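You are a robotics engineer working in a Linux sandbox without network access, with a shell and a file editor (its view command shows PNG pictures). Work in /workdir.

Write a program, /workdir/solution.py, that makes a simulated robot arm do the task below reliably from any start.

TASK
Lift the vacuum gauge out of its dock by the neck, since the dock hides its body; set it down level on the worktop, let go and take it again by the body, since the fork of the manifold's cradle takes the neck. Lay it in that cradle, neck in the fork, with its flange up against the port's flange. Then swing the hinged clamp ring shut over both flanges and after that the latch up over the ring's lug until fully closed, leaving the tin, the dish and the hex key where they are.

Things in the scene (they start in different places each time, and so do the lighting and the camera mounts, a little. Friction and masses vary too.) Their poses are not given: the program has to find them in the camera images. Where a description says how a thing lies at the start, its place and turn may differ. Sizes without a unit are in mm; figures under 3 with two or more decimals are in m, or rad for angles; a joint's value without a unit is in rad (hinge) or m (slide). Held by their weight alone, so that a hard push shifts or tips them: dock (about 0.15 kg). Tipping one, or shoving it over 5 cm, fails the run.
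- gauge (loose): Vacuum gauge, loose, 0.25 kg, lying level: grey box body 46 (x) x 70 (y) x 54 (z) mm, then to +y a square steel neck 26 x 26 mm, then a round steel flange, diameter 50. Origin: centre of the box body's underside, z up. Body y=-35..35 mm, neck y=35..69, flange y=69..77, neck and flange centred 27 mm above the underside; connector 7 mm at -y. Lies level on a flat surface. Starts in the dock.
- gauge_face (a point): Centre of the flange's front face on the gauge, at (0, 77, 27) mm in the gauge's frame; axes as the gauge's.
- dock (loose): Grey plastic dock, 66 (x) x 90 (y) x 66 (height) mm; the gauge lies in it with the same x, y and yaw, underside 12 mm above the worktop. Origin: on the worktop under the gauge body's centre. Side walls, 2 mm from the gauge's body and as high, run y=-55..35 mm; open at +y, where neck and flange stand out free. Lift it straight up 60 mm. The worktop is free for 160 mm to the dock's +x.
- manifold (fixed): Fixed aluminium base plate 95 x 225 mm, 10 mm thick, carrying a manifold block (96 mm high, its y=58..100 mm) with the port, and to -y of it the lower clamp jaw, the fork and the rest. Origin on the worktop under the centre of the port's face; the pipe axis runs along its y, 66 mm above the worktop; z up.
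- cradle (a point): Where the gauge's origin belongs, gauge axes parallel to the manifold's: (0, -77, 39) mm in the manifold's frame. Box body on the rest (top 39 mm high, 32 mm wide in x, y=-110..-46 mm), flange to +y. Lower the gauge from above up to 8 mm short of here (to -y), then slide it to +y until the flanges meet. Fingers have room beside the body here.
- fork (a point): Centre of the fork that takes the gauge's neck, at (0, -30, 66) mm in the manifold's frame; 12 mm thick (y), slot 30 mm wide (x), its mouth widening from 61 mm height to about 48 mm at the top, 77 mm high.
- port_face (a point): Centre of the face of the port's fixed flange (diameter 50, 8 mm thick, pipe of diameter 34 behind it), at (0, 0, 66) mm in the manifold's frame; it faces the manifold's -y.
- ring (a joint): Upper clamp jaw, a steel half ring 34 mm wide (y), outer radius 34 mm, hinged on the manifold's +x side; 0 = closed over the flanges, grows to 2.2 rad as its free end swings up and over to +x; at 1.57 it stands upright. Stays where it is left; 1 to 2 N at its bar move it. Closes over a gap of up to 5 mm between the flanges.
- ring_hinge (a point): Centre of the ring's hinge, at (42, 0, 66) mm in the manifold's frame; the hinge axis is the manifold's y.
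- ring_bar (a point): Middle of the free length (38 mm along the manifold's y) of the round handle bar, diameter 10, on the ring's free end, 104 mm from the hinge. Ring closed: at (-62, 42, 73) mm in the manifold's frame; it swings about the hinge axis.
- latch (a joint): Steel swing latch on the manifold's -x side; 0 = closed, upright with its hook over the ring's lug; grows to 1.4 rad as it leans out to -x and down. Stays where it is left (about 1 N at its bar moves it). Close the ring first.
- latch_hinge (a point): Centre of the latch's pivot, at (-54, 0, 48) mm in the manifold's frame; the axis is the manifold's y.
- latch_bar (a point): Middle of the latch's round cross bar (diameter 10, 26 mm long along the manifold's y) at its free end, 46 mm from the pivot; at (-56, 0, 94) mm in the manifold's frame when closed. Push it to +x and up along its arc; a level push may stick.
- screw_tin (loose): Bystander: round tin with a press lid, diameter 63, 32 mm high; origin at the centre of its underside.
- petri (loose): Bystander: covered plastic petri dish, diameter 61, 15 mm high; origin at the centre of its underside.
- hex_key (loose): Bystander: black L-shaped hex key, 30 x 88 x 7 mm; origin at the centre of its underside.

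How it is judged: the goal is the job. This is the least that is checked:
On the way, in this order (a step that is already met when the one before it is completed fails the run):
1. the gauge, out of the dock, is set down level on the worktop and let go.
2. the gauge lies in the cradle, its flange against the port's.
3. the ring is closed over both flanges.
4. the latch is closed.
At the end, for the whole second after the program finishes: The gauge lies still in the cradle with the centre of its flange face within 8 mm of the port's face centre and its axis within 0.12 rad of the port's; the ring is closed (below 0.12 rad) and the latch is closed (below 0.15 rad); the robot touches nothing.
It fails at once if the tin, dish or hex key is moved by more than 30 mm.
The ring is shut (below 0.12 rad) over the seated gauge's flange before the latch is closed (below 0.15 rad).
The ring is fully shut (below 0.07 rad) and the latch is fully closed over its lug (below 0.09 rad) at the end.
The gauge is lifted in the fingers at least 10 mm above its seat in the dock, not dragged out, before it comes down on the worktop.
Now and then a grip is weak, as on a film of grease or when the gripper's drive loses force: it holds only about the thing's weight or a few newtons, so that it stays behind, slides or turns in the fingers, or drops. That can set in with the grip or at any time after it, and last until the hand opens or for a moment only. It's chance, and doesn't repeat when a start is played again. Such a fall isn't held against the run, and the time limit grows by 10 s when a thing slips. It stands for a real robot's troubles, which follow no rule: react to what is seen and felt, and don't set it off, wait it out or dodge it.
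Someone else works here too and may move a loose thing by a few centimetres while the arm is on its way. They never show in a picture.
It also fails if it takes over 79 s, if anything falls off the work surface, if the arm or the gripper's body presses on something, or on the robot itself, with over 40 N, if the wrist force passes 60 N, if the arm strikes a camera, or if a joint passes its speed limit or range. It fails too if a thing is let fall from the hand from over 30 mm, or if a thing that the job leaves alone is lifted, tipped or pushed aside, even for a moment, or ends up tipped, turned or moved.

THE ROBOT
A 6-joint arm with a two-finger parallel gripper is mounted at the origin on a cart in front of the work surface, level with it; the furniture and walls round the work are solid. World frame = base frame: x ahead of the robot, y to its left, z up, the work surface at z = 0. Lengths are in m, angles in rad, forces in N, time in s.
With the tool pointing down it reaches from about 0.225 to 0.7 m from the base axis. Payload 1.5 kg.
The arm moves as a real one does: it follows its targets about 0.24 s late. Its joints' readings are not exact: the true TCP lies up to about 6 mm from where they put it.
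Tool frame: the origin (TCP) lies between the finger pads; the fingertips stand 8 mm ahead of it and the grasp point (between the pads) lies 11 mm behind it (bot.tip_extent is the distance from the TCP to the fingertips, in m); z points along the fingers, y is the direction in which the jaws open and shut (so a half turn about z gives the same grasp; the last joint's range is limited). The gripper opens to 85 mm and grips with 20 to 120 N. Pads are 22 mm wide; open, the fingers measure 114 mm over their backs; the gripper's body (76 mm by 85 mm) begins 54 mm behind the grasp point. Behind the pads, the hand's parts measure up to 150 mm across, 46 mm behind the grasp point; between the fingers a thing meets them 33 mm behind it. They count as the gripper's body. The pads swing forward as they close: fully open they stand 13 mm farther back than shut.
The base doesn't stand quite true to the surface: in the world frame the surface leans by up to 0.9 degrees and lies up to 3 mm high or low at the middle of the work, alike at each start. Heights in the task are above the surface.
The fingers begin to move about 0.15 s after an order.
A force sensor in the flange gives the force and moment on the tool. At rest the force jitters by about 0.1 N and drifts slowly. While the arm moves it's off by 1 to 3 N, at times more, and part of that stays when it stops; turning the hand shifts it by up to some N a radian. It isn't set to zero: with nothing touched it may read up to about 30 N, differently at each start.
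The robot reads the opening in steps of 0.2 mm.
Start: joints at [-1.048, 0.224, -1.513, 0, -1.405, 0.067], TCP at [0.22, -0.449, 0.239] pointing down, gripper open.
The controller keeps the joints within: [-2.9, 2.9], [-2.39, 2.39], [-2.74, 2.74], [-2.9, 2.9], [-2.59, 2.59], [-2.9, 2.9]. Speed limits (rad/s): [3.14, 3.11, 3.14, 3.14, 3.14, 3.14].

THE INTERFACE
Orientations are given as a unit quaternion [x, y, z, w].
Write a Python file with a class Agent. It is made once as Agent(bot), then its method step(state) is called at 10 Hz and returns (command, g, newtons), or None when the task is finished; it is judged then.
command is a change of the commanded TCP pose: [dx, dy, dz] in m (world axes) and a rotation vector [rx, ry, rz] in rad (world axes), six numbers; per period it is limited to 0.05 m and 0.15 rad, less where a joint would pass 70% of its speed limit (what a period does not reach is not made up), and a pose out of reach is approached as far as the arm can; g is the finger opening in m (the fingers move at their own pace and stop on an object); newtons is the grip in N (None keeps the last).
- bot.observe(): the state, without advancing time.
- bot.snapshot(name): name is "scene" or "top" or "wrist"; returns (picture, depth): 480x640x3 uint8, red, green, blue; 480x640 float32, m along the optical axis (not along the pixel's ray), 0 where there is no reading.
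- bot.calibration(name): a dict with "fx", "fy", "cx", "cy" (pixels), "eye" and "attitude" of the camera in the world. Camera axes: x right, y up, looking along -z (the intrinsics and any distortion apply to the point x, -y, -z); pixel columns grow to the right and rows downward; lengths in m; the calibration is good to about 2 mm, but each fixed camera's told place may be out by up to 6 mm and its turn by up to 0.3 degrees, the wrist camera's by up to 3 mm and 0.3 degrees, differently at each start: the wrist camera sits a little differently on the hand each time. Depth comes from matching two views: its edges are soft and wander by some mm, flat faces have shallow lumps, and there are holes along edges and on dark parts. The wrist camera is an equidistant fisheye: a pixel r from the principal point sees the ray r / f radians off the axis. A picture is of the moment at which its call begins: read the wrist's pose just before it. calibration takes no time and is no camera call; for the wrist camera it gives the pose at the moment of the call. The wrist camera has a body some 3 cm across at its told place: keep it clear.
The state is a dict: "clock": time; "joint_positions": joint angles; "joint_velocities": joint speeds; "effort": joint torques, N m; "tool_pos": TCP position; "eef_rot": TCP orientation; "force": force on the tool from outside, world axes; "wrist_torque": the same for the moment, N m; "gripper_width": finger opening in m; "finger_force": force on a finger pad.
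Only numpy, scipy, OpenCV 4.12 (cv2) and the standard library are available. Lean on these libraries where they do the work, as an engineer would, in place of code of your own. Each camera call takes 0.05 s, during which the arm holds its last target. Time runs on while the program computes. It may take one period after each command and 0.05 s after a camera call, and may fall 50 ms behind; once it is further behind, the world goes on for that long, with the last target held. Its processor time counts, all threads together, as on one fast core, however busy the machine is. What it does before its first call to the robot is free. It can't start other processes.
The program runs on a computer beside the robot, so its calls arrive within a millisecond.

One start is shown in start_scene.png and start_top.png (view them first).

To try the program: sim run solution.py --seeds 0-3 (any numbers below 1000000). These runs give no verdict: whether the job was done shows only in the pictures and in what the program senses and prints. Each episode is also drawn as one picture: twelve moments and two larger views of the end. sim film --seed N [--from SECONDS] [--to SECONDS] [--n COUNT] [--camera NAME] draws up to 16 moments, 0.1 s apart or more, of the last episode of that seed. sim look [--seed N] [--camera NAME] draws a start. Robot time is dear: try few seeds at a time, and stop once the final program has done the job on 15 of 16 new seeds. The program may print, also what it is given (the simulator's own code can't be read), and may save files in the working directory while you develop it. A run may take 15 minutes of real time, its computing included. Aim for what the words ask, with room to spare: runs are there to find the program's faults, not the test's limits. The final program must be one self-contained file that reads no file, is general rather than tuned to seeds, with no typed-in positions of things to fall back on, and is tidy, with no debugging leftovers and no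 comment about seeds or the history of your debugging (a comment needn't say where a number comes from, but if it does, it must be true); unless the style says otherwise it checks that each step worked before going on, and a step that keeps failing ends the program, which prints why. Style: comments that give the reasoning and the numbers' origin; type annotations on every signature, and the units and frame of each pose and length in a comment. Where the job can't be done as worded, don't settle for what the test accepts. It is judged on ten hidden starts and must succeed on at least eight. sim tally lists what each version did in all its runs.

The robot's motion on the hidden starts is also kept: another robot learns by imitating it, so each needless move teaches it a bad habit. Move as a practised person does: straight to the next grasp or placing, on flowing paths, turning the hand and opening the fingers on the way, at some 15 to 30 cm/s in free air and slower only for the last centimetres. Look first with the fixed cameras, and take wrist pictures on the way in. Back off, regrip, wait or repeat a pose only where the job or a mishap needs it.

View /workdir/start_scene.png

View /workdir/start_top.png

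```bash
cd /workdir; ls -la; sim --help; sim run --help; sim look --help; sim film --help; nproc; python3 -c "import matplotlib; print(1)"; python3 --version
```

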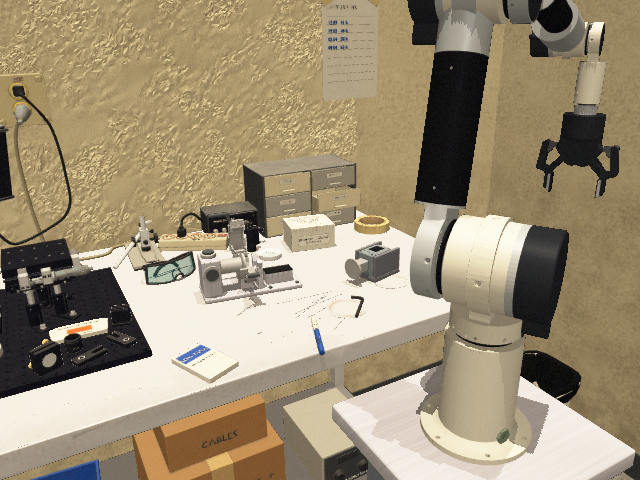

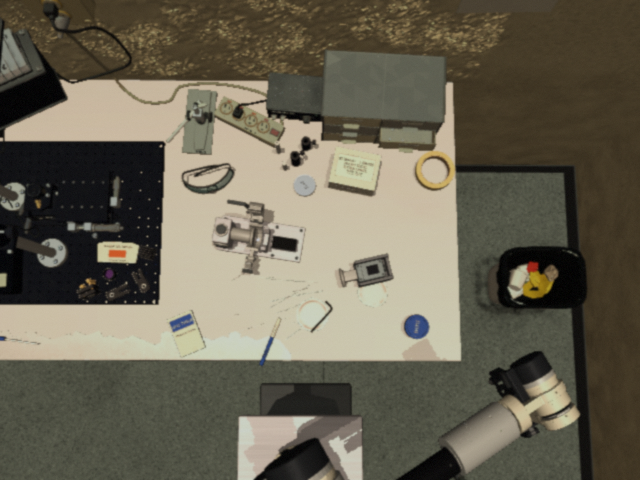

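```text
total 964
drwxr-xr-x  3 agent agent   4096 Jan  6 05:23 .
drwxr-xr-x 23 root  root    4096 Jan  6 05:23 ..
drwxr-xr-x  2 agent agent   4096 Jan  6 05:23 pics
-rw-r--r--  1 agent agent 543718 Jan  1  1970 start_scene.png
-rw-r--r--  1 agent agent 428068 Jan  1  1970 start_top.png
usage: sim [-h] {run,look,film,tally} ...

positional arguments:
  {run,look,film,tally}

options:
  -h, --help            show this help message and exit
usage: sim run [-h] [--seeds SEEDS] [--film] program

positional arguments:
  program

options:
  -h, --help     show this help message and exit
  --seeds SEEDS
  --film
usage: sim look [-h] [--seed SEED] [--camera CAMERA]

options:
  -h, --help       show this help message and exit
  --seed SEED
  --camera CAMERA
usage: sim film [-h] [--seed SEED] [--from START] [--to STOP] [--n N]
                [--camera CAMERA]

options:
  -h, --help       show this help message and exit
  --seed SEED
  --from START
  --to STOP
  --n N
  --camera CAMERA
4
Python 3.13.15
Traceback (most recent call last):
  File "<string>", line 1, in <module>
    import matplotlib; print(1)
    ^^^^^^^^^^^^^^^^^
ModuleNotFoundError: No module named 'matplotlib'
```

```bash
cd /workdir; for s in 1 2 3; do sim look --seed $s --camera top; done; sim look --seed 1; ls pics; pip list 2>/dev/null
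```

```bash
cd /workdir; mkdir -p d; cat > grab.py <<'E'
import numpy as np, pickle, time, os, glob
class Agent:
    def __init__(s,bot):
        s.bot=bot
        print(bot.tip_extent,[a for a in dir(bot) if not a.startswith('_')])
    def step(s,st):
        o={'st':st}
        for n in ('top','scene','wrist'):
            o[n]=(s.bot.calibration(n),)+tuple(s.bot.snapshot(n))
        o['top2']=s.bot.snapshot('top')
        k=len(glob.glob('d/g*.pkl'))
        pickle.dump(o,open(f'd/g{k}.pkl','wb'))
        print(k)
        if k==0:
            print(st)
            for n in ('top','scene','wrist'): print(o[n][0])
        return None
E
sim run grab.py --seeds 0; sim run grab.py --seeds 1; ls d pics
```

```text
picture: /workdir/pics/look_1.png
picture: /workdir/pics/look_2.png
picture: /workdir/pics/look_3.png
picture: /workdir/pics/look_4.png
look_1.png
look_2.png
look_3.png
look_4.png
```

```text
seed 0: ran (1.5 s)
  peaks (forces smoothed over 0.04 s; joint_speed as a share of its limit): {'wrist_N': 0.02, 'joint_speed': 0.0}
  printed:
    0.008 ['Unreachable', 'calibration', 'observe', 'snapshot', 'tip_extent']
    0
    {'clock': 0.0, 'joint_positions': array([-1.04840790e+00,  2.24365625e-01, -1.51386746e+00,  1.12647759e-04,
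           -1.40459214e+00,  6.65963564e-02]), 'joint_velocities': array([ 0.00135458, -0.00074823, -0.0029988 , -0.0010656 , -0.00169046,
           -0.00017456]), 'effort': array([ 1.43110621e-01, -1.83777876e+01,  1.68935885e+01, -6.07107692e-01,
           -4.87653722e-02,  1.24194526e-02]), 'tool_pos': array([ 0.21996487, -0.44873059,  0.23871473]), 'eef_rot': array([ 8.48574192e-01, -5.29076042e-01, -5.17320640e-04, -3.39514330e-04]), 'force': array([  3.52960886,   6.56045142, -10.97450128]), 'wrist_torque': array([ 0.20279945, -0.02057148,  0.05432988]), 'finger_force': 0.0, 'gripper_width': 0.08544}
    {'fx': 584.8934473389988, 'fy': 584.8934473389988, 'cx': 321.32893275338284, 'cy': 253.45714952098646, 'eye': array([ 0.37908607, -0.01427063,  1.53052733]), 'attitude': array([ 0.04741108, -0.05513778, -0.70401949,  0.70644786])}
    {'fx': 541.416898178124, 'fy': 541.416898178124, 'cx': 312.5206483419818, 'cy': 235.5581337317107, 'eye': array([-0.45005482,  0.48910229,  0.53798065]), 'attitude': array([-0.29599559,  0.48970368,  0.71030409, -0.40993294])}
    {'fx': 381.0444787366959, 'fy': 381.0444787366959, 'cx': 312.1648304909161, 'cy': 239.36087360730025, 'eye': array([ 0.23246136, -0.51850051,  0.37252411]), 'attitude': array([ 0.03077777, -0.13217114,  0.96513834, -0.22381129])}
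1 run
seed 1: ran (1.5 s)
  peaks (forces smoothed over 0.04 s; joint_speed as a share of its limit): {'wrist_N': 0.02, 'joint_speed': 0.0}
  printed:
    0.008 ['Unreachable', 'calibration', 'observe', 'snapshot', 'tip_extent']
    1
1 run
d:
g0.pkl
g1.pkl

pics:
look_1.png
look_2.png
look_3.png
look_4.png
```

```bash
cd /workdir; python3 -c "
import cv2,numpy as np,pickle
ims=[cv2.imread(f'pics/look_{i}.png') for i in (1,2,3,4)]
print([i.shape for i in ims])
cv2.imwrite('v.png',np.vstack([np.hstack(ims[:2]),np.hstack(ims[2:])]))
o=pickle.load(open('d/g0.pkl','rb'))
r=[]
for n in ('top','scene','wrist'):
    c,im,d=o[n]
    lo,hi=np.percentile(d[d>0],[2,90])
    dd=cv2.applyColorMap(np.clip((d-lo)/(hi-lo)*255,0,255).astype('u1'),cv2.COLORMAP_TURBO);dd[d==0]=0
    r.append(np.vstack([im[...,::-1],dd]))
cv2.imwrite('v2.png',np.hstack(r))
"
```

View /workdir/v.png

View /workdir/v2.png

```text
[(480, 640, 3), (480, 640, 3), (480, 640, 3), (480, 640, 3)]
```

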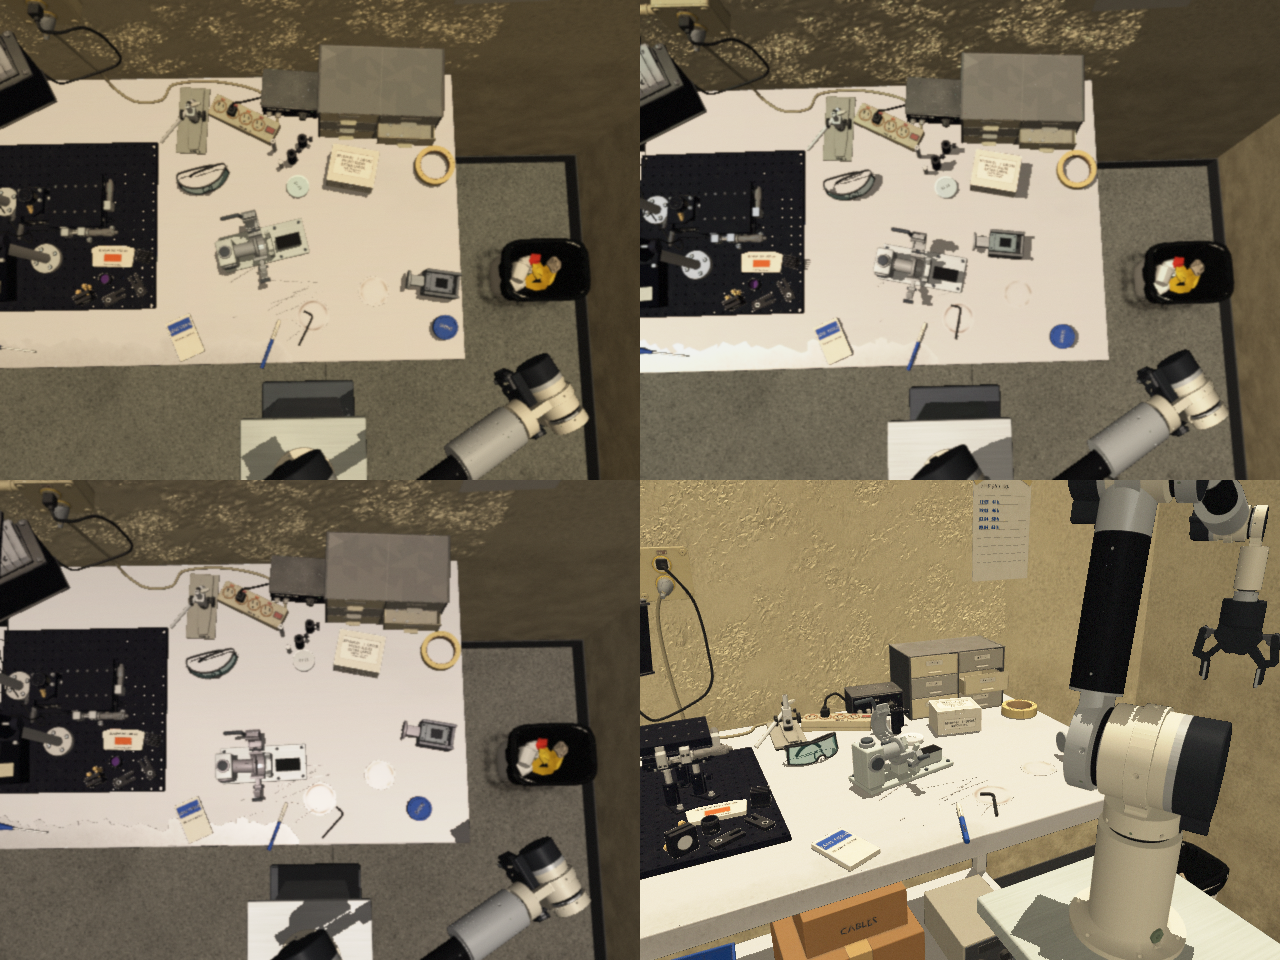

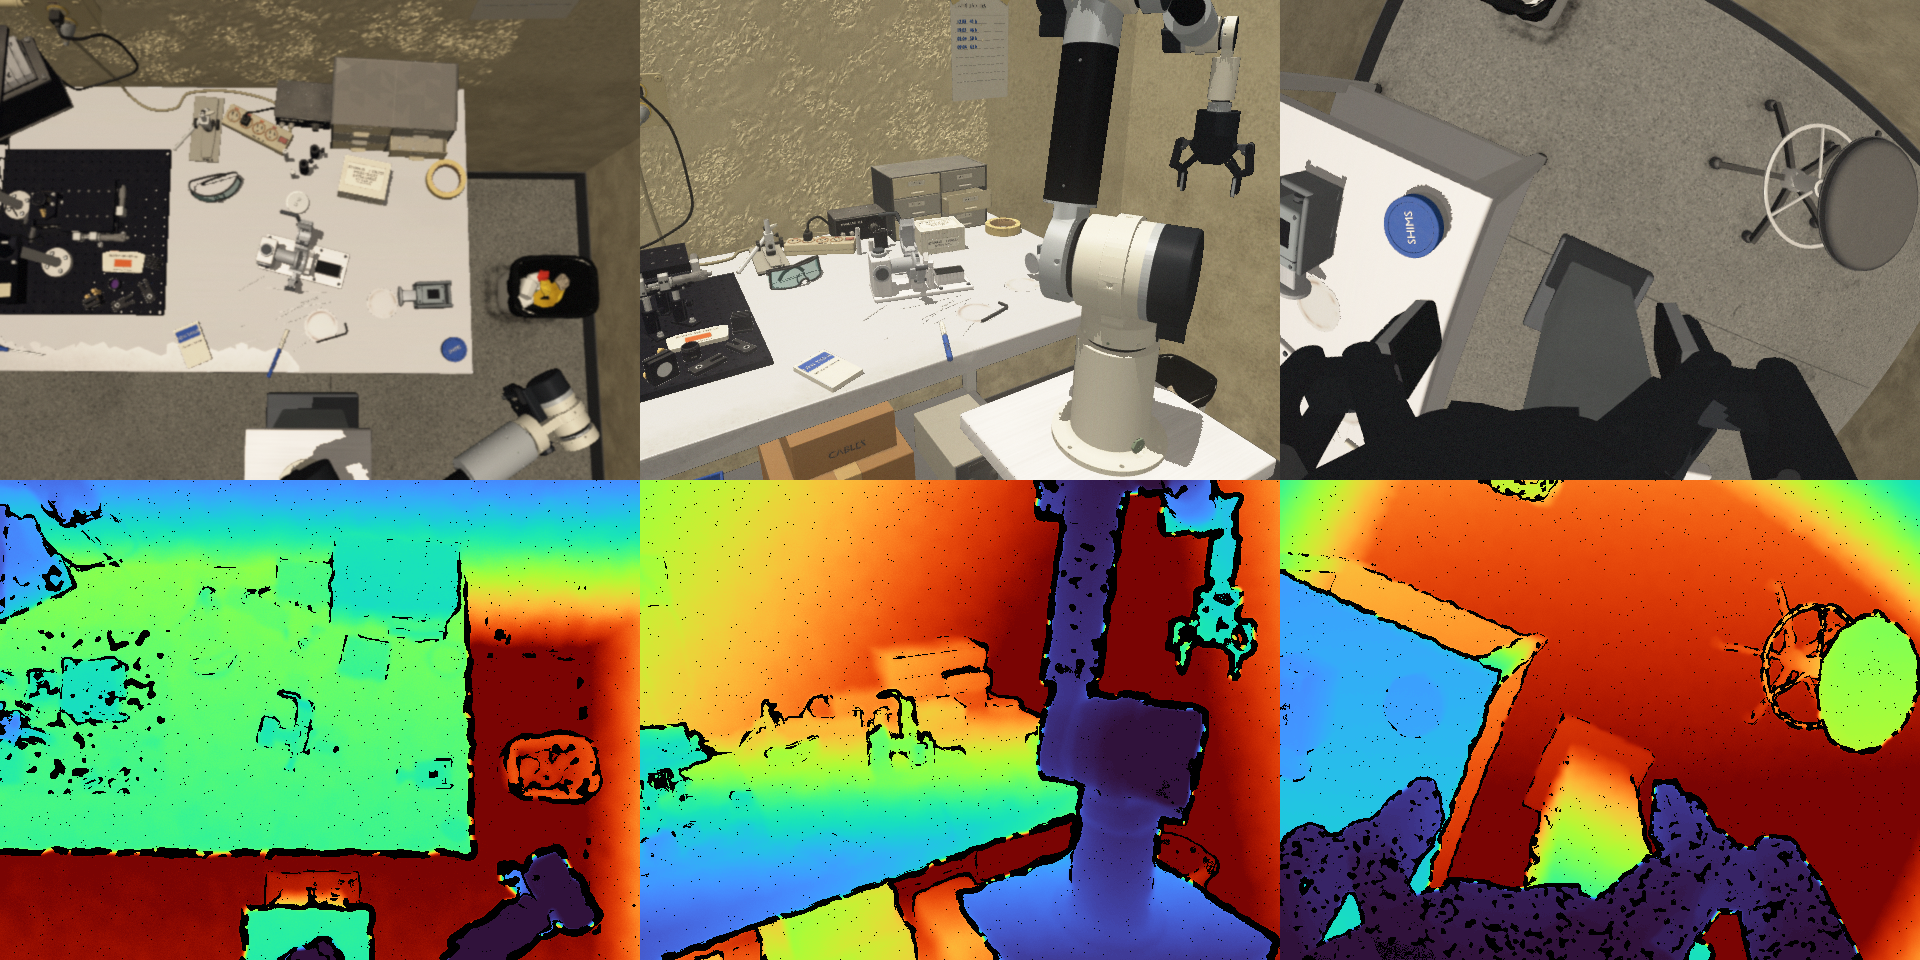

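```bash
cd /workdir; cat > u.py <<'E'
import numpy as np,cv2,pickle
from scipy.spatial.transform import Rotation as R
def cloud(c,d,fish=False):
    v,u=np.mgrid[:480,:640]
    x=(u-c['cx'])/c['fx'];y=(v-c['cy'])/c['fy']
    if fish:
        r=np.hypot(x,y);k=np.tan(np.minimum(r,1.5))/np.maximum(r,1e-9);x=x*k;y=y*k
    P=np.stack([x*d,-y*d,-d],-1)
    return P@R.from_quat(c['attitude']).as_matrix().T+c['eye']
def ortho(P,col,x0,x1,y0,y1,res,rad=0):
    H=int((x1-x0)/res);W=int((y1-y0)/res)
    i=((x1-P[:,0])/res).astype(int);j=((y1-P[:,1])/res).astype(int)
    m=(i>=0)&(i<H)&(j>=0)&(j<W);o=np.argsort(P[m,2])
    im=np.zeros((H,W,3),'u1');im[i[m][o],j[m][o]]=col[m][o]
    return im
def cm(z,lo,hi): return cv2.applyColorMap(np.clip((z-lo)/(hi-lo)*255,0,255).astype('u1'),cv2.COLORMAP_TURBO)
E
python3 -c "
from u import *
r=[]
for k in (0,1):
    o=pickle.load(open(f'd/g{k}.pkl','rb'))
    c,im,d=o['top'];P=cloud(c,d)
    h=cm(P[...,2],-.01,.15);h[d==0]=0
    r.append(cv2.resize(np.hstack([im[130:380,170:490,::-1],h[130:380,170:490]]),None,fx=2.5,fy=2.5,interpolation=0))
    print(np.std((o['top2'][1]-d)[300:350,200:260][(d*o['top2'][1])[300:350,200:260]>0]),np.percentile(P[280:320,180:240,2],[5,50,95]))
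    st=o['st'];c=o['wrist'][0];T=R.from_quat(st['eef_rot'])
    print(T.inv().apply(c['eye']-st['tool_pos']),(T.inv()*R.from_quat(c['attitude'])).as_matrix(),T.as_matrix())
cv2.imwrite('v.png',np.vstack(r))
"
```

View /workdir/v.png

```text
0.005031474 [-0.00057878  0.00647374  0.01391313]
[ 0.06798268  0.01948499 -0.13389415] [[-3.96004540e-06  9.63499024e-01  2.67711843e-01]
 [ 9.99999962e-01  7.76023590e-05 -2.64499886e-04]
 [-2.75620452e-04  2.67711832e-01 -9.63498988e-01]] [[ 4.40156549e-01 -8.97920900e-01 -5.18712093e-04]
 [-8.97920198e-01 -4.40156854e-01  1.12361011e-03]
 [-1.23722768e-03 -2.88022835e-05 -9.99999234e-01]]
0.0050690006 [-0.00538645  0.00228226  0.0104721 ]
[ 0.06798325  0.01948327 -0.13389759] [[-1.45085672e-06  9.63499913e-01  2.67708643e-01]
 [ 9.99999963e-01  7.46774861e-05 -2.63349341e-04]
 [-2.73728876e-04  2.67708633e-01 -9.63499877e-01]] [[ 4.40154293e-01 -8.97922004e-01 -5.21872174e-04]
 [-8.97921299e-01 -4.40154602e-01  1.12575921e-03]
 [-1.24054840e-03 -2.69076074e-05 -9.99999230e-01]]
```

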